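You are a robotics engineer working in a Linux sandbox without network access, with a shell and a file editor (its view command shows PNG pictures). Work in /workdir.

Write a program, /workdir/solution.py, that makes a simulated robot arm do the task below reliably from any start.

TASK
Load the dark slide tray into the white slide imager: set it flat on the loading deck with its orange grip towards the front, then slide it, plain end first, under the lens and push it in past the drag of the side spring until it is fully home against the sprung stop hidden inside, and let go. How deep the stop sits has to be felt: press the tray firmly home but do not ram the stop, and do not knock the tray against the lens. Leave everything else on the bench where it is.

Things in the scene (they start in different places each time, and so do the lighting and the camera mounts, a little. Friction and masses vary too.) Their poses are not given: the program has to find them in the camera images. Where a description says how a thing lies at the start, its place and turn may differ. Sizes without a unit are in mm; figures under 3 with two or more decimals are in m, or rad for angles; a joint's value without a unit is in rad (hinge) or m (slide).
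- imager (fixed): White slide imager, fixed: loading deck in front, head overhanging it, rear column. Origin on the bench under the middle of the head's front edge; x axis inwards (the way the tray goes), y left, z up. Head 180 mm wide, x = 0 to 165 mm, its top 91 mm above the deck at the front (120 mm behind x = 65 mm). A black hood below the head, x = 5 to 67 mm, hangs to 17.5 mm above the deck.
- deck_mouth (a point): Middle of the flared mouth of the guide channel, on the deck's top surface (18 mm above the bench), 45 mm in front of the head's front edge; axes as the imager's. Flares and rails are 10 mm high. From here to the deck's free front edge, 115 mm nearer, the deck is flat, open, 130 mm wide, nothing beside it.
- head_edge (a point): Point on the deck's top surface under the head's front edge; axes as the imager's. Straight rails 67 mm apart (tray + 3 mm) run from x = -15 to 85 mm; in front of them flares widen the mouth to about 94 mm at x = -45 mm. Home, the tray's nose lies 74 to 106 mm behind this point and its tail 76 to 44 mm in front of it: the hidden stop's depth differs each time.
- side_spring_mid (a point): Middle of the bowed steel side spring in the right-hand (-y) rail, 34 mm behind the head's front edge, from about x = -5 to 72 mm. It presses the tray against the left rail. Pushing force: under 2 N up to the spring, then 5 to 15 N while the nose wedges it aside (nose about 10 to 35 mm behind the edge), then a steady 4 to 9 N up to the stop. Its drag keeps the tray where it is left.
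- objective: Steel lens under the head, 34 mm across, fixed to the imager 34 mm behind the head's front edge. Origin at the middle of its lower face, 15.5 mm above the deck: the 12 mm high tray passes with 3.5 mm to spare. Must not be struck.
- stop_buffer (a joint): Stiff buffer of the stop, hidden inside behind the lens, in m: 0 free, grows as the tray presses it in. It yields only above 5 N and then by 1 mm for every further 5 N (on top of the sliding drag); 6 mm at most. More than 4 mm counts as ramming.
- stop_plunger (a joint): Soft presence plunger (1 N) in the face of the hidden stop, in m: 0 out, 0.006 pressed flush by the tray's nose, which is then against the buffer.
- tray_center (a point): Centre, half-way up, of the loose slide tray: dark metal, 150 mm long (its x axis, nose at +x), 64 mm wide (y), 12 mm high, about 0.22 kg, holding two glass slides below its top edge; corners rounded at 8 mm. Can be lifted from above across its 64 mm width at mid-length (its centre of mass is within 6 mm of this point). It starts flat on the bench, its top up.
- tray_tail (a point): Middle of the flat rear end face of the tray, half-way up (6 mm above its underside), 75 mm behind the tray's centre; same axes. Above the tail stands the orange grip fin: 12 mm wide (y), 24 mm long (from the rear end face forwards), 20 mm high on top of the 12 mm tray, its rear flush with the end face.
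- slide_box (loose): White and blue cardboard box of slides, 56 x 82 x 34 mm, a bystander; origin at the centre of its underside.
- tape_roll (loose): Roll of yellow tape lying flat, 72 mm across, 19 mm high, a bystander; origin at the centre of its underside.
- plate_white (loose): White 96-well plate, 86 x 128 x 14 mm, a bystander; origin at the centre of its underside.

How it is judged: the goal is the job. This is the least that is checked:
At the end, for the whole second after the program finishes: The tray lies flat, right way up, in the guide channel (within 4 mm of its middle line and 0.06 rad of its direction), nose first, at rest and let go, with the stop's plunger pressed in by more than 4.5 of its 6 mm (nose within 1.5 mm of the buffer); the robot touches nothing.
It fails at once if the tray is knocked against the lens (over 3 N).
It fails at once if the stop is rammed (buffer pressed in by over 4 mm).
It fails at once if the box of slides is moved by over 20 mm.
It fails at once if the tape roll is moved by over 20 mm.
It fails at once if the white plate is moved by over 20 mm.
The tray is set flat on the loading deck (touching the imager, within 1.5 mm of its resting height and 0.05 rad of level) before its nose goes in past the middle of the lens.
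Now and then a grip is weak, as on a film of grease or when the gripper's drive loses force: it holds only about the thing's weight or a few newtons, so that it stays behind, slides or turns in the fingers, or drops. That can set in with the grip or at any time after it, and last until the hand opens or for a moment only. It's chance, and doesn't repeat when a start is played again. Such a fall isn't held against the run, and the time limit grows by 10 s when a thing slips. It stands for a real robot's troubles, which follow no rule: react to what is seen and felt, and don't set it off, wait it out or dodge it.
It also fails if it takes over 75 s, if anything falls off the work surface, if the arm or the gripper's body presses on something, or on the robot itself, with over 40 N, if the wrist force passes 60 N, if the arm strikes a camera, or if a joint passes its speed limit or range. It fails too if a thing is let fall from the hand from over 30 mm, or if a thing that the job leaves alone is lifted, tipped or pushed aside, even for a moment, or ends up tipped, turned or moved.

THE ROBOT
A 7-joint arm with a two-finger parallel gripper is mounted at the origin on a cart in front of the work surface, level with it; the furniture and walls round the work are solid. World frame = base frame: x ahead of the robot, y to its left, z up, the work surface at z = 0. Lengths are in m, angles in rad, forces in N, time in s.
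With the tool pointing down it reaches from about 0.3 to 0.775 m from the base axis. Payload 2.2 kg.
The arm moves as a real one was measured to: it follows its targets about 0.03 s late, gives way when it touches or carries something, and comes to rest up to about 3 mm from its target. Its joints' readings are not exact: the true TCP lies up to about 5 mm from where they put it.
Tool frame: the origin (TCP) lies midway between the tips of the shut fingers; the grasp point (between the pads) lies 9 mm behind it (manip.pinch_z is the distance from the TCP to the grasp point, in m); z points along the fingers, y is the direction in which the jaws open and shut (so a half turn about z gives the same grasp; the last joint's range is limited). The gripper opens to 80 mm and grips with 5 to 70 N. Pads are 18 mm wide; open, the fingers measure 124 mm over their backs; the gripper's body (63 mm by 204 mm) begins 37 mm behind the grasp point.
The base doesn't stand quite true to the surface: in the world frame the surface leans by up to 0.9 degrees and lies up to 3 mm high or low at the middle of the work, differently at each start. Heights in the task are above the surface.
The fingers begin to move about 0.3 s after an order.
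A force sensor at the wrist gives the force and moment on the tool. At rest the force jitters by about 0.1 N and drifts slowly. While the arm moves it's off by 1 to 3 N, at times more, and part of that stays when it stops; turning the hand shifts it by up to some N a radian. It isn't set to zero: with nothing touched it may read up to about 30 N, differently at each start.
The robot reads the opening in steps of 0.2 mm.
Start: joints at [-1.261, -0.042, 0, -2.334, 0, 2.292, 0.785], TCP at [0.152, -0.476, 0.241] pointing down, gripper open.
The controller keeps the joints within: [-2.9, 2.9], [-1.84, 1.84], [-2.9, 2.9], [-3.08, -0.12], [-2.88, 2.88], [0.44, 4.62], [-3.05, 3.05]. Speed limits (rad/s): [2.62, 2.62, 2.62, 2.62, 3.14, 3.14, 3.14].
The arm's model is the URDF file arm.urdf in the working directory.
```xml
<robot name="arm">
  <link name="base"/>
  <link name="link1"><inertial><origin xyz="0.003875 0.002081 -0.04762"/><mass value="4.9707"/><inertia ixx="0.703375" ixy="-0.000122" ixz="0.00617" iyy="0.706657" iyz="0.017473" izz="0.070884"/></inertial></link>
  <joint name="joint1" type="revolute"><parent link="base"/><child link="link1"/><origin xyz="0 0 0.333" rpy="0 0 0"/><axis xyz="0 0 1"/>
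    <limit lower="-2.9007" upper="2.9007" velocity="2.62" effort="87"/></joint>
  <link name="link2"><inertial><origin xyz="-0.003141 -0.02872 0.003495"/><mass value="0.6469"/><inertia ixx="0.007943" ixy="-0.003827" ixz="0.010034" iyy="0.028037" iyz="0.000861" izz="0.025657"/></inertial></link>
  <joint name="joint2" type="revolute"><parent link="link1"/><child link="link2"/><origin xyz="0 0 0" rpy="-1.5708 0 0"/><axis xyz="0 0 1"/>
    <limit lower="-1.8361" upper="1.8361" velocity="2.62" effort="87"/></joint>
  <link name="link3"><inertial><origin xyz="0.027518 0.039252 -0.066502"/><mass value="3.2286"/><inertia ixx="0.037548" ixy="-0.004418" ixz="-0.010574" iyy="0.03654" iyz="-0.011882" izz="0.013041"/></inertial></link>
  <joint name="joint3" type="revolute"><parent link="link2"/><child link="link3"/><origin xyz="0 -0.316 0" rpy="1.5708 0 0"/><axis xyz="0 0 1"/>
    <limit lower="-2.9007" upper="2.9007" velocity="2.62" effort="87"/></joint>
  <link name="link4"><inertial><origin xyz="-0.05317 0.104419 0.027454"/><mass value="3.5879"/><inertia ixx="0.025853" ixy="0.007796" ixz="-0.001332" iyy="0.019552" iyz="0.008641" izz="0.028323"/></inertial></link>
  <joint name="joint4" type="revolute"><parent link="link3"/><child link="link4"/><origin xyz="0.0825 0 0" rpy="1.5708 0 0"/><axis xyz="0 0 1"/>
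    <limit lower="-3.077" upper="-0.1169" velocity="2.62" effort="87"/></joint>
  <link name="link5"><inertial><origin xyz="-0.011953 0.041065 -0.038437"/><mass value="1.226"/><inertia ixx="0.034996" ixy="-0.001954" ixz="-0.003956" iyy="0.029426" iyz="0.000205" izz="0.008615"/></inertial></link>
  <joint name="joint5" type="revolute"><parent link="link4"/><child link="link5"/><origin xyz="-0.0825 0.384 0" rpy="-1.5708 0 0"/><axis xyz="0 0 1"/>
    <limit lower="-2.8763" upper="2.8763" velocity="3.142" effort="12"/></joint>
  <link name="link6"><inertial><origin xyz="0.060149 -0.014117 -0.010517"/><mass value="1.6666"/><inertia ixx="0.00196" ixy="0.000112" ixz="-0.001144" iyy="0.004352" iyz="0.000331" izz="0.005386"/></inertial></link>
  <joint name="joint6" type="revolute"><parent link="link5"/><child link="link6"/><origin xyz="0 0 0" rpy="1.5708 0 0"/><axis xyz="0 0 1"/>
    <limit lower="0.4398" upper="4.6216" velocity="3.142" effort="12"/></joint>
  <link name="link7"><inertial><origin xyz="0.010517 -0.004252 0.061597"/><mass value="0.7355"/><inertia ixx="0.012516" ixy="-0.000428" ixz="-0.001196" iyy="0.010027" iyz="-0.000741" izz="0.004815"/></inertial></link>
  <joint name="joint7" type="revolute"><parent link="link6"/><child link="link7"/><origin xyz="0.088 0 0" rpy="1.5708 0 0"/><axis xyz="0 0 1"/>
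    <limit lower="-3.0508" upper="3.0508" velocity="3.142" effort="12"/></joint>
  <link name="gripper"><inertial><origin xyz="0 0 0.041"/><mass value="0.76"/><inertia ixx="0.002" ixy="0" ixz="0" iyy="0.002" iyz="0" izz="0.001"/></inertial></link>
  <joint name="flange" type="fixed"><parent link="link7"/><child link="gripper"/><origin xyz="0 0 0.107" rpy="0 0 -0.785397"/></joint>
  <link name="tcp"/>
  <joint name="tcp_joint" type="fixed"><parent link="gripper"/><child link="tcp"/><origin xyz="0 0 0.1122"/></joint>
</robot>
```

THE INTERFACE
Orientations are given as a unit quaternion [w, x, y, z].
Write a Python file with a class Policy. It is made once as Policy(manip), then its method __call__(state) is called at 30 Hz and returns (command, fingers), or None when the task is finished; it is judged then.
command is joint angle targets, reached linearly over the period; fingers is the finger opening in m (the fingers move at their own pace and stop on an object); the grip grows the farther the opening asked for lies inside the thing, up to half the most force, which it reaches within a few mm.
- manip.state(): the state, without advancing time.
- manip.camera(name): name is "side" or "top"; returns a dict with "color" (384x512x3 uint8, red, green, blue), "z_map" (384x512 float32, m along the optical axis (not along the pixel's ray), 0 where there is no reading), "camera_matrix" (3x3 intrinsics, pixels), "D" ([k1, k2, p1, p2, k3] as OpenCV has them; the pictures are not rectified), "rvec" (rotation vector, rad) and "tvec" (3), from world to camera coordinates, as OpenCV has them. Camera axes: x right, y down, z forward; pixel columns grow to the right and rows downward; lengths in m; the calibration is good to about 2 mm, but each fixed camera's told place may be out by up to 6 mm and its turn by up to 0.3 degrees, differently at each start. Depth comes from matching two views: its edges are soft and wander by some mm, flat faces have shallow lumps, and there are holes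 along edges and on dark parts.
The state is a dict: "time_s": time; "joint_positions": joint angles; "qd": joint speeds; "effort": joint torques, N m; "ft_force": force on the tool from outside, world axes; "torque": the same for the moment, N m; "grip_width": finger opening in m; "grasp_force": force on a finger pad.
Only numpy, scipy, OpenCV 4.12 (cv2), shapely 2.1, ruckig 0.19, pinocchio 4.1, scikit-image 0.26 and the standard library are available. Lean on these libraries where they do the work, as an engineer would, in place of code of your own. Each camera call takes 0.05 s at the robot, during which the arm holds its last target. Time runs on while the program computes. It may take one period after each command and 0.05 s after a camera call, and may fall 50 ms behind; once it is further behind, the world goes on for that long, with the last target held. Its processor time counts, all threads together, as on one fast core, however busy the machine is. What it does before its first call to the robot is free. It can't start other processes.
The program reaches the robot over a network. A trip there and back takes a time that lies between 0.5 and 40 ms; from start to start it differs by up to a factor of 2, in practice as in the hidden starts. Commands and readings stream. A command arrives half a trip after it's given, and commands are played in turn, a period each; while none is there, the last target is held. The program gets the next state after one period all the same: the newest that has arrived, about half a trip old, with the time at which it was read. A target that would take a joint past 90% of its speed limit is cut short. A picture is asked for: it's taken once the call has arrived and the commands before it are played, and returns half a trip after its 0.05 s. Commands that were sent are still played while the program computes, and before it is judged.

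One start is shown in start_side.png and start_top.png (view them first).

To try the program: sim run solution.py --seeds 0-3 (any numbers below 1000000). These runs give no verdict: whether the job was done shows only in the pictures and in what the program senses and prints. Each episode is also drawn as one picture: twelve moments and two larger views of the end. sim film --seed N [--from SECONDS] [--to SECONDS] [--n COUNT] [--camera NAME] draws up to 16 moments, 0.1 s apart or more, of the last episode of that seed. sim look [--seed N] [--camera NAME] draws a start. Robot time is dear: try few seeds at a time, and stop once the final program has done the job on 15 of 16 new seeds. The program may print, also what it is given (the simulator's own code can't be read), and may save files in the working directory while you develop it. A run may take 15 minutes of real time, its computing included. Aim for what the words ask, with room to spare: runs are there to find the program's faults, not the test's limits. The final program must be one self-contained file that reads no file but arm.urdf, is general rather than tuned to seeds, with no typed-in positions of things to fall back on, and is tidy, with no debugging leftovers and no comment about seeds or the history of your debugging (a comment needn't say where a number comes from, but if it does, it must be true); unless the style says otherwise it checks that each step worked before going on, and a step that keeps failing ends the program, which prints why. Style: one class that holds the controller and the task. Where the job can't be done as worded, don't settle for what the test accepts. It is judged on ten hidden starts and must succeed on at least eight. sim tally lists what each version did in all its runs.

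View /workdir/start_side.png

View /workdir/start_top.png

```bash
cd /workdir; ls -la; sim --help; sim run --help; sim look --help; nproc; python3 -c "import matplotlib; print(matplotlib.__version__)"
```

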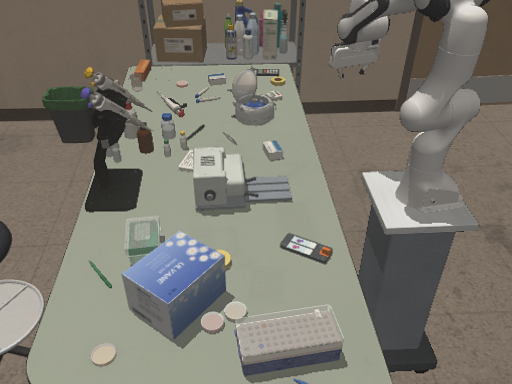

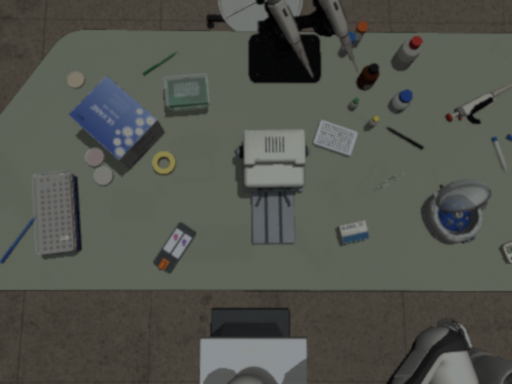

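```text
total 484
drwxr-xr-x  3 agent agent   4096 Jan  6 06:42 .
drwxr-xr-x 23 root  root    4096 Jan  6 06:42 ..
-rw-r--r--  1 agent agent   3568 Jan  1  1970 arm.urdf
drwxr-xr-x  2 agent agent   4096 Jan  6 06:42 pics
-rw-r--r--  1 agent agent 275478 Jan  1  1970 start_side.png
-rw-r--r--  1 agent agent 198852 Jan  1  1970 start_top.png
usage: sim [-h] {run,look,film,tally} ...

positional arguments:
  {run,look,film,tally}

options:
  -h, --help            show this help message and exit
usage: sim run [-h] [--seeds SEEDS] [--film] program

positional arguments:
  program

options:
  -h, --help     show this help message and exit
  --seeds SEEDS
  --film
usage: sim look [-h] [--seed SEED] [--camera CAMERA]

options:
  -h, --help       show this help message and exit
  --seed SEED
  --camera CAMERA
4
Traceback (most recent call last):
  File "<string>", line 1, in <module>
    import matplotlib; print(matplotlib.__version__)
    ^^^^^^^^^^^^^^^^^
ModuleNotFoundError: No module named 'matplotlib'
```

```bash
cd /workdir; mkdir -p data; cat > cap.py <<'E'
import numpy as np, pickle, os, glob
class Policy:
    def __init__(s, manip):
        s.m=manip
        print([a for a in dir(manip) if not a.startswith('_')], manip.pinch_z)
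    def __call__(s, st):
        d={'st':st}
        for n in ('top','side'):
            d[n]=[s.m.camera(n) for _ in range(3)]
        k=len(glob.glob('data/cap*.pkl'))
        pickle.dump(d,open(f'data/cap{k}.pkl','wb'))
        print(k,st)
        for n in ('top','side'): print({a:b for a,b in d[n][0].items() if a not in('color','z_map')})
        return None
E
time sim run cap.py --seeds 0-1; ls data pics
```

```text
seed 0: ran (1.84 s)
  peaks (forces smoothed over 0.04 s; joint_speed as a share of its limit): {'wrist_N': 0.07, 'joint_speed': 0.0}
  printed:
    ['Unreachable', 'camera', 'pinch_z', 'state'] 0.0088
    0 {'time_s': 0.0, 'joint_positions': array([-1.26111116e+00, -4.19144518e-02,  1.21635382e-04, -2.33595389e+00,
            3.81844361e-05,  2.29211502e+00,  7.85440413e-01]), 'qd': array([-8.27690813e-04,  3.05596773e-04, -6.06485784e-04,  2.44133722e-04,
            4.51993238e-04,  7.51427537e-04,  9.80295319e-05]), 'effort': array([ -0.07586322, -27.01360265,  -0.08266472,  21.71662028,
             0.47121239,   2.61189941,   0.10420542]), 'ft_force': array([  4.02114707,   7.66714707, -12.83854794]), 'torque': array([ 0.25817598, -0.01485636,  0.07036369]), 'grasp_force': 0.0, 'grip_width': 0.080442}
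    {'camera_matrix': array([[448.57169794,   0.        , 249.77193248],
           [  0.        , 448.57169794, 195.00671563],
           [  0.        ,   0.        ,   1.        ]]), 'D': array([0.01426501, 0.        , 0.        , 0.        , 0.        ]), 'rvec': array([ 2.14596639, -2.14130103,  0.1478185 ]), 'tvec': array([0.0396232 , 0.57824628, 1.324184  ])}
    {'camera_matrix': array([[489.92840654,   0.        , 256.79909883],
           [  0.        , 489.92840654, 197.09355147],
           [  0.        ,   0.        ,   1.        ]]), 'D': array([0.07409257, 0.        , 0.        , 0.        , 0.        ]), 'rvec': array([ 0.09423356,  2.78912142, -1.39861947]), 'tvec': array([0.55449931, 0.01205214, 1.68026268])}
seed 1: ran (1.77 s)
  peaks (forces smoothed over 0.04 s; joint_speed as a share of its limit): {'wrist_N': 0.05, 'joint_speed': 0.0}
  printed:
    ['Unreachable', 'camera', 'pinch_z', 'state'] 0.0088
    1 {'time_s': 0.0, 'joint_positions': array([-1.26109758e+00, -4.18985892e-02,  1.02703468e-04, -2.33596506e+00,
            4.04732917e-05,  2.29215037e+00,  7.85413865e-01]), 'qd': array([-6.36045554e-04,  6.43620075e-05,  6.94343100e-04,  4.24428313e-04,
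            6.79832683e-04,  1.50086247e-03,  1.73132302e-04]), 'effort': array([  0.31682683, -27.10748609,   0.32736982,  21.68354019,
             0.48081276,   2.61042058,   0.10389516]), 'ft_force': array([ 1.12477491, -7.35316198, -3.31177624]), 'torque': array([ 0.02103753, -0.01189354,  0.01931711]), 'grasp_force': 0.0, 'grip_width': 0.080442}
    {'camera_matrix': array([[448.57169794,   0.        , 249.77193248],
           [  0.        , 448.57169794, 195.00671563],
           [  0.        ,   0.        ,   1.        ]]), 'D': array([0.01426501, 0.        , 0.        , 0.        , 0.        ]), 'rvec': array([ 2.14819451, -2.18906942,  0.12402523]), 'tvec': array([0.03443737, 0.5454445 , 1.33760674])}
    {'camera_matrix': array([[489.92840654,   0.        , 256.79909883],
           [  0.        , 489.92840654, 197.09355147],
           [  0.        ,   0.        ,   1.        ]]), 'D': array([0.07409257, 0.        , 0.        , 0.        , 0.        ]), 'rvec': array([ 0.10016206,  2.77285876, -1.38802678]), 'tvec': array([0.55136132, 0.00949501, 1.7083722 ])}
2 run
data:
cap0.pkl
cap1.pkl

pics:

real	0m17.584s
user	0m0.062s
sys	0m0.024s
```

```bash
cd /workdir; sed -i '/print/d' cap.py; sim run cap.py --seeds 2-7 >/dev/null; cat > v.py <<'E'
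import numpy as np,cv2,pickle,sys
def cloud(c):
    K,D=c['camera_matrix'],c['D'];u,v=np.meshgrid(np.arange(512.),np.arange(384.))
    n=cv2.undistortPoints(np.stack([u,v],-1).reshape(-1,1,2),K,D).reshape(384,512,2)
    p=np.dstack([n,np.ones((384,512))])*c['z_map'][...,None]
    R=cv2.Rodrigues(c['rvec'])[0]
    return (p-c['tvec'])@R
if __name__=='__main__':
    ims=[];ims2=[]
    for k in range(8):
        d=pickle.load(open(f'data/cap{k}.pkl','rb'))
        ims.append(d['top'][0]['color'][...,::-1]);ims2.append(d['side'][0]['color'][...,::-1])
        for n in('top','side'):
            c=d[n][0];R=cv2.Rodrigues(c['rvec'])[0];print(k,n,-R.T@c['tvec'],R[2])
    g=lambda ims:np.vstack([np.hstack(ims[i:i+3]+[ims[0]*0]*(3-len(ims[i:i+3]))) for i in(0,3,6)])
    cv2.imwrite('a.png',g(ims));cv2.imwrite('b.png',g(ims2))
    d=pickle.load(open('data/cap0.pkl','rb'))
    rows=[]
    for n,(x0,y0) in(('top',(140,110)),('side',(160,125))):
        c=d[n][0];P=cloud(c)
        h=cv2.applyColorMap(np.clip((P[...,2]+.01)/.06*255,0,255).astype(np.uint8),cv2.COLORMAP_TURBO);h[c['z_map']==0]=0
        rows.append(np.hstack([cv2.resize(i[y0:y0+170,x0:x0+200],None,fx=4,fy=4,interpolation=cv2.INTER_NEAREST) for i in(c['color'][...,::-1],h)]))
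        z=[q['z_map'] for q in d[n]];ok=(z[0]>0)&(z[1]>0);print(np.median(abs(z[0]-z[1])[ok]),np.std(d[n][0]['color'].astype(float)-d[n][1]['color']))
    cv2.imwrite('c.png',np.vstack(rows))
E
python3 v.py
```

View /workdir/a.png

View /workdir/b.png

View /workdir/c.png

```text
0 top [0.38196571 0.03188458 1.39373154] [ 0.14362023  0.00658613 -0.98961096]
0 side [0.62833896 1.3021     1.02010938] [-0.04493542 -0.79997916 -0.59834284]
1 top [0.39861232 0.03396927 1.38846741] [ 0.10781282 -0.00718178 -0.99414527]
1 side [0.65844219 1.31641039 1.027688  ] [-0.06382277 -0.79815005 -0.59906856]
2 top [0.36391807 0.01058177 1.41409206] [ 0.14274287  0.01302288 -0.98967413]
2 side [0.64801472 1.29977665 1.03798446] [-0.04088118 -0.78892268 -0.61313109]
3 top [0.36194197 0.01880004 1.40495073] [ 0.14203776  0.00672358 -0.98983841]
3 side [0.61244841 1.30363491 1.02572637] [-0.02797301 -0.79159004 -0.61041192]
4 top [0.35838459 0.01301331 1.41218078] [ 0.15087228  0.0086618  -0.98851532]
4 side [0.65689847 1.29217748 1.03135381] [-0.06064543 -0.78441718 -0.61726155]
5 top [0.39577286 0.03470122 1.38753455] [ 0.13690434 -0.01136322 -0.9905191 ]
5 side [0.6437585 1.3195619 1.0294392] [-0.04080605 -0.80506195 -0.59178554]
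6 top [0.38091179 0.00880249 1.41835674] [ 0.1262764   0.00715135 -0.99196932]
6 side [0.64197887 1.30281508 1.03596203] [-0.05020361 -0.78658036 -0.6154437 ]
7 top [0.37297676 0.02490588 1.38332282] [ 0.13434568 -0.01434186 -0.99083074]
7 side [0.62277737 1.27925606 1.01818234] [-0.03801935 -0.79588391 -0.60425435]
0.003655374 0.7136574572770404
0.0058513284 1.343385964143857
```

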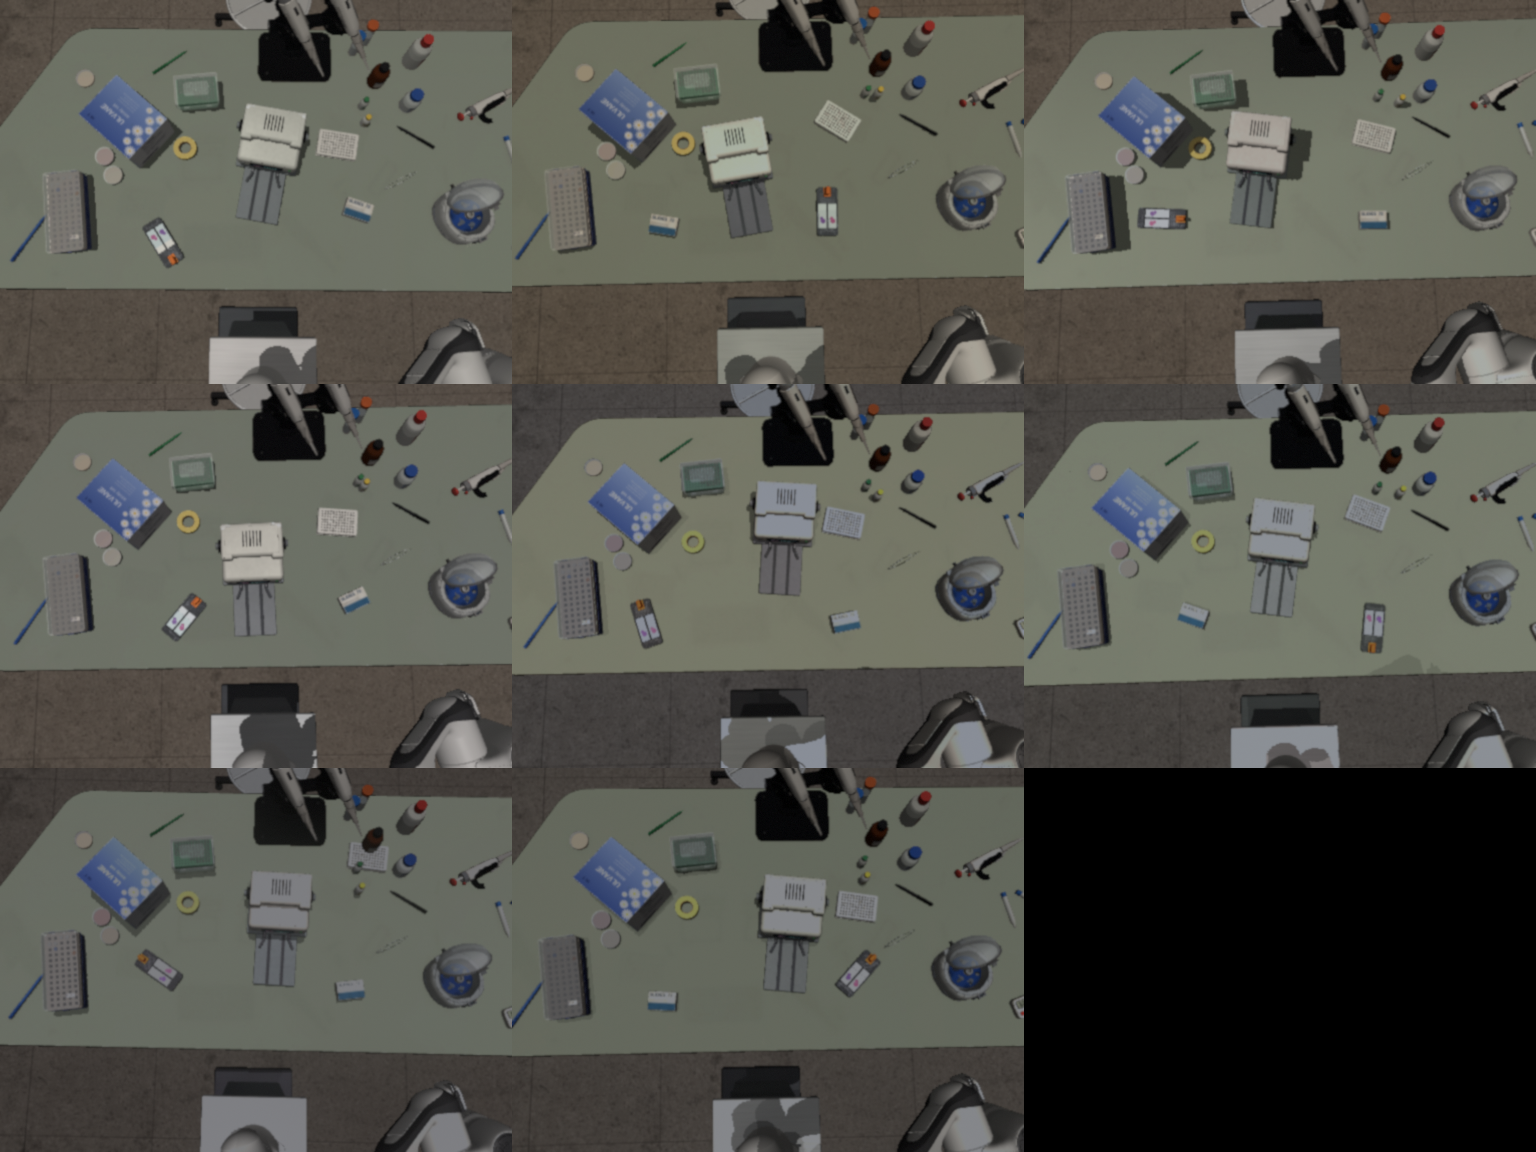

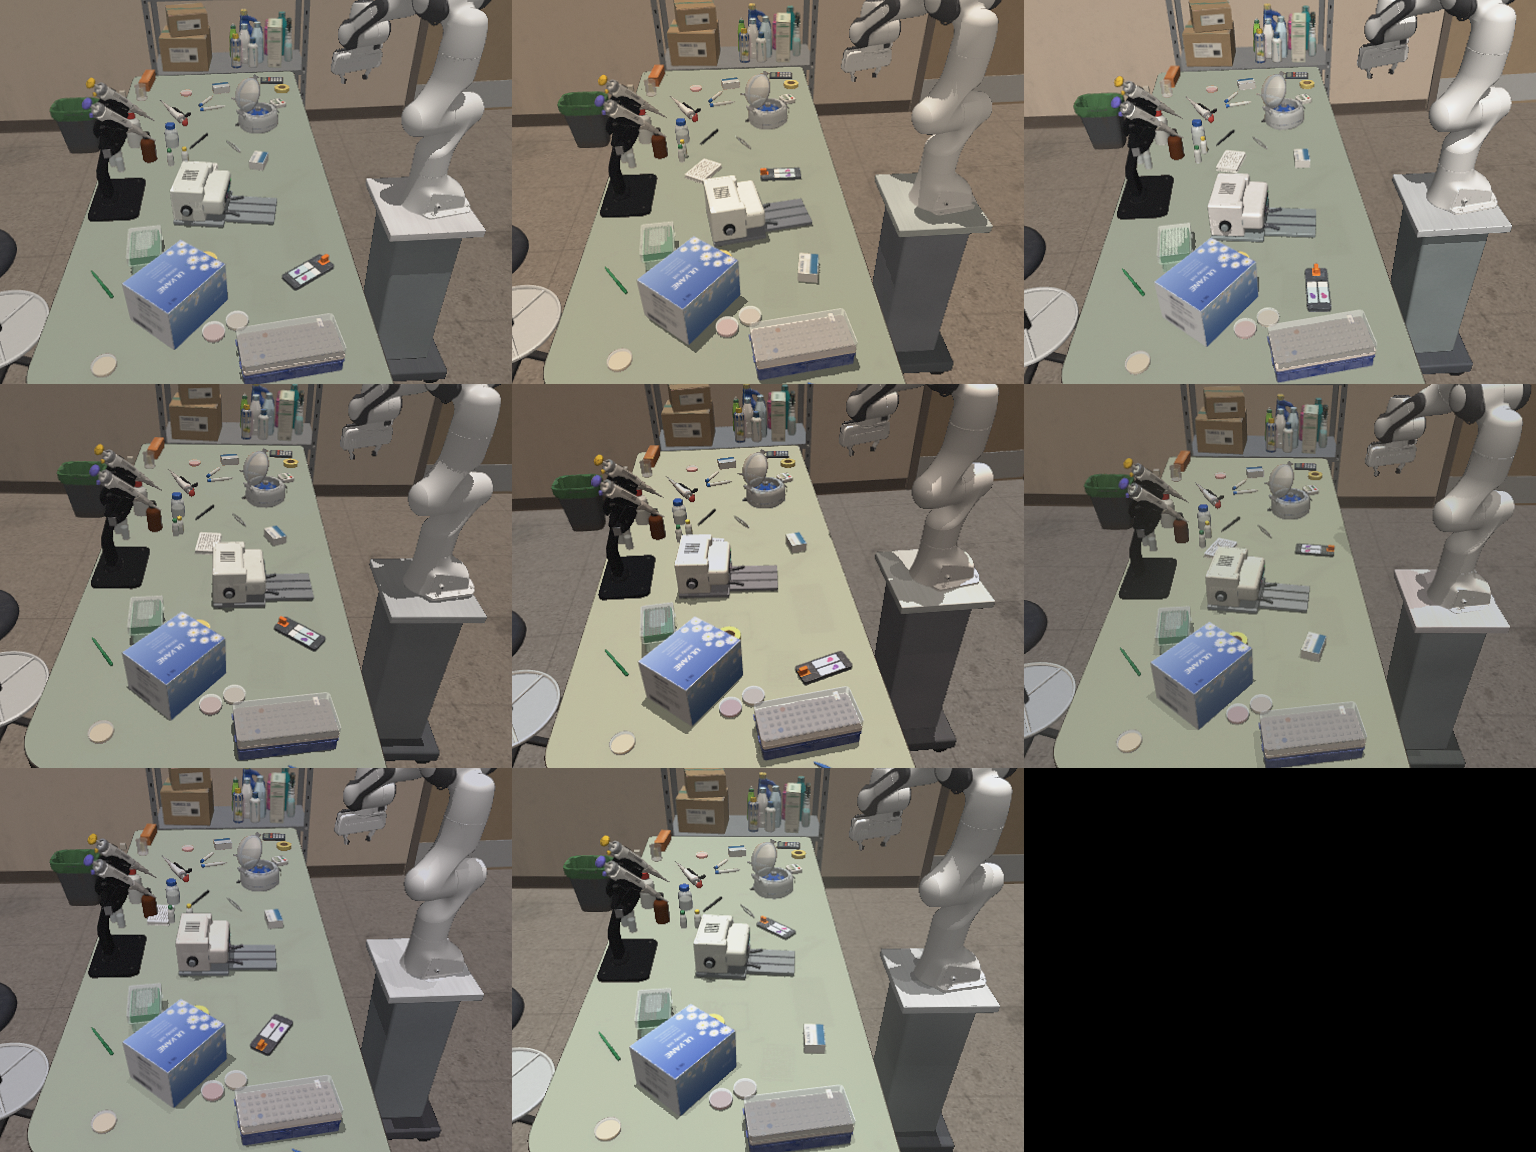

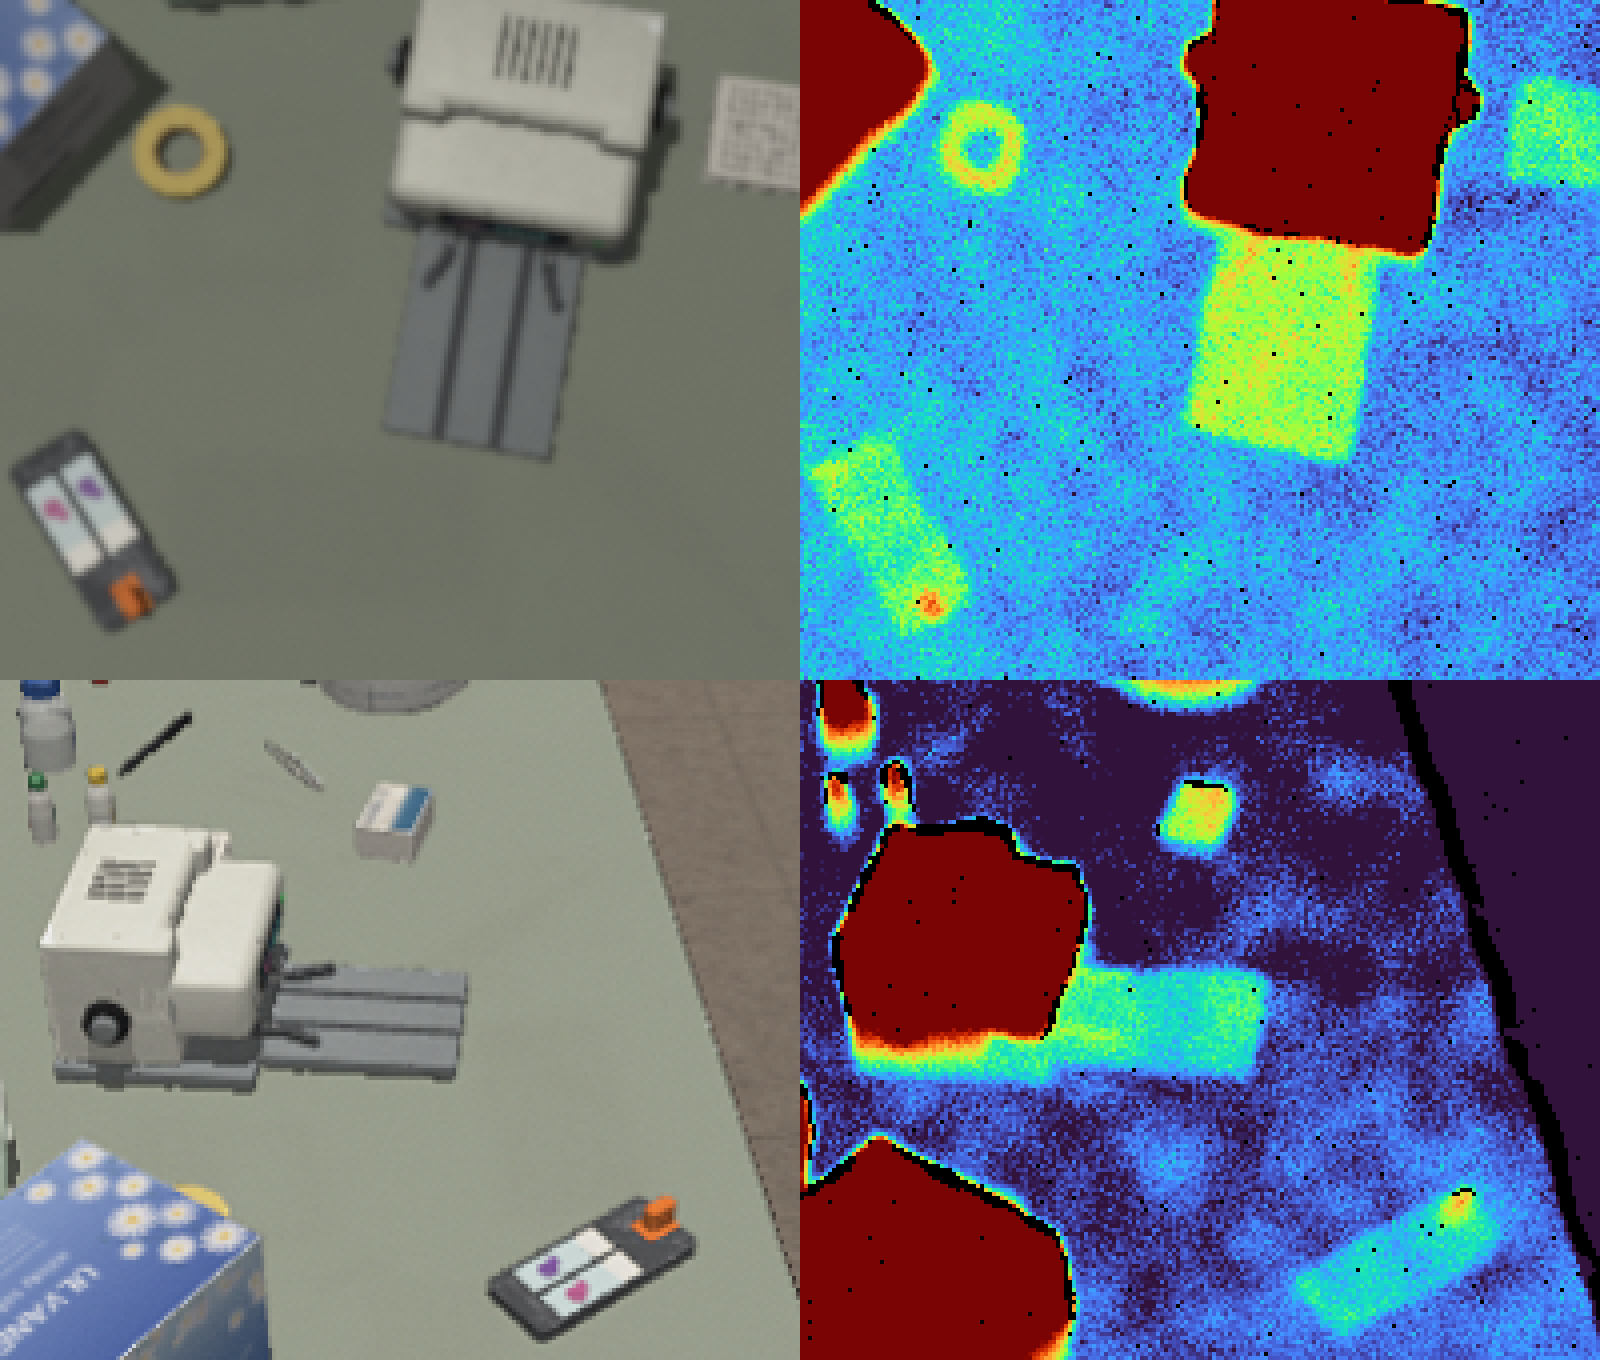

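```bash
cd /workdir; cat > v2.py <<'E'
from v import *
def plane(P,ok):
    m=ok&(P[...,0]>.26)&(P[...,0]<.8)&(abs(P[...,1])<.55)&(abs(P[...,2])<.03);p=P[m];A=np.c_[p[:,:2],np.ones(len(p))];k=np.ones(len(p),bool)
    for t in(.015,.008,.006,.005,.005):
        c=np.linalg.lstsq(A[k],p[k,2],rcond=None)[0];k=abs(A@c-p[:,2])<t
    return c
def ortho(c,pl,x,y,a,h,L,W,res=.001):
    u,v=np.meshgrid(np.arange(-L,L+1e-6,res),np.arange(W,-W-1e-6,-res))
    X=x+u*np.cos(a)-v*np.sin(a);Y=y+u*np.sin(a)+v*np.cos(a);Z=pl[0]*X+pl[1]*Y+pl[2]+h
    px=cv2.projectPoints(np.dstack([X,Y,Z]).reshape(-1,3),c['rvec'],c['tvec'],c['camera_matrix'],c['D'])[0].reshape(*X.shape,2).astype(np.float32)
    return cv2.remap(c['color'],px,None,cv2.INTER_CUBIC)
if __name__=='__main__':
  T=[];Dk=[]
  for k in range(8):
    d=pickle.load(open(f'data/cap{k}.pkl','rb'))
    for n in('side','top'):
        c=d[n][0];P=cloud(c);pl=plane(P,c['z_map']>0);print(k,n,np.degrees(pl[:2]).round(2),round((pl@[.5,0,1])*1e3,1))
    H=P[...,2]-P[...,0]*pl[0]-P[...,1]*pl[1]-pl[2];H[c['z_map']==0]=0;H=cv2.medianBlur(H.astype(np.float32),3)
    m=((H>.007)&(H<.04)&(P[...,0]>.26)&(P[...,0]<.7)&(abs(P[...,1])<.5)).astype(np.uint8);m=cv2.morphologyEx(m,cv2.MORPH_OPEN,np.ones((5,5)))
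    n,l=cv2.connectedComponents(m)
    for i in range(1,n):
        (x,y),(w,h),a=cv2.minAreaRect(P[(l==i)&(c['z_map']>0)][:,:2].astype(np.float32));a=np.radians(a)
        if w<h:w,h,a=h,w,a+np.pi/2
        a=(a+np.pi/2)%np.pi-np.pi/2
        if w>.135 and .05<h<.08: T.append(ortho(c,pl,x,y,a,.011,.09,.045));print('tray',x,y,a)
        if w>.135 and .12<h<.2: Dk.append(ortho(c,pl,x,y,a,.018,.11,.085));print('deck',x,y,a,w,h)
  g=lambda ims:np.vstack([np.hstack((ims+[ims[0]*0]*9)[i:i+3]) for i in(0,3,6)])
  cv2.imwrite('a.png',cv2.resize(g(T)[...,::-1],None,fx=3,fy=3));cv2.imwrite('b.png',cv2.convertScaleAbs(cv2.resize(g(Dk)[...,::-1],None,fx=2,fy=2),alpha=1.6))
E
python3 v2.py
```

View /workdir/a.png

View /workdir/b.png

```text
0 side [-0.28  0.69] -7.2
0 top [0.03 0.47] 1.9
deck 0.5799855589866638 0.00891183316707611 -0.15587641649899187 0.1672050654888153 0.13468609750270844
tray 0.4317808151245117 0.30708104372024536 0.5138750751157151
1 side [-0.66 -0.06] -1.5
1 top [-0.68  0.17] 0.0
deck 0.5061162710189819 0.07052496075630188 0.14222242287966935 0.163749560713768 0.13599008321762085
tray 0.49724656343460083 -0.17492111027240753 -0.01630027692599345
2 side [0.61 0.86] -8.7
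2 top [0.39 0.74] 3.5
deck 0.5493667125701904 0.09759018570184708 -0.15463604922128749 0.16977667808532715 0.13316325843334198
3 side [ 0.97 -0.05] 4.0
3 top [0.89 0.  ] 4.6
deck 0.46436309814453125 0.01761404424905777 0.03371369068920749 0.16295269131660461 0.1338602900505066
tray 0.44763869047164917 0.2334062159061432 -0.7421198648918703
4 side [0.22 0.91] -2.0
4 top [0.03 0.75] -2.3
deck 0.605585515499115 -0.034873634576797485 -0.07453908259217279 0.16831012070178986 0.1375095248222351
tray 0.44289630651474 0.3936476707458496 0.26863304251153597
5 side [-0.55  0.04] -2.3
5 top [-0.68 -0.15] 1.3
deck 0.5551231503486633 0.018817555159330368 -0.15565377623186105 0.16818365454673767 0.1350356489419937
6 side [-0.22  0.17] 5.0
6 top [-0.37 -0.  ] 3.2
deck 0.571876585483551 -0.05889936536550522 -0.05509760716043122 0.16723458468914032 0.1363128274679184
tray 0.5337525606155396 0.31105151772499084 0.9546391211947847
7 side [0.55 0.79] -1.1
7 top [0.74 0.77] -3.1
deck 0.5515125393867493 -0.06752055138349533 -0.09546606927996137 0.1674887239933014 0.1395408660173416
tray 0.5275406837463379 -0.2915365993976593 -0.7107681338540486
```

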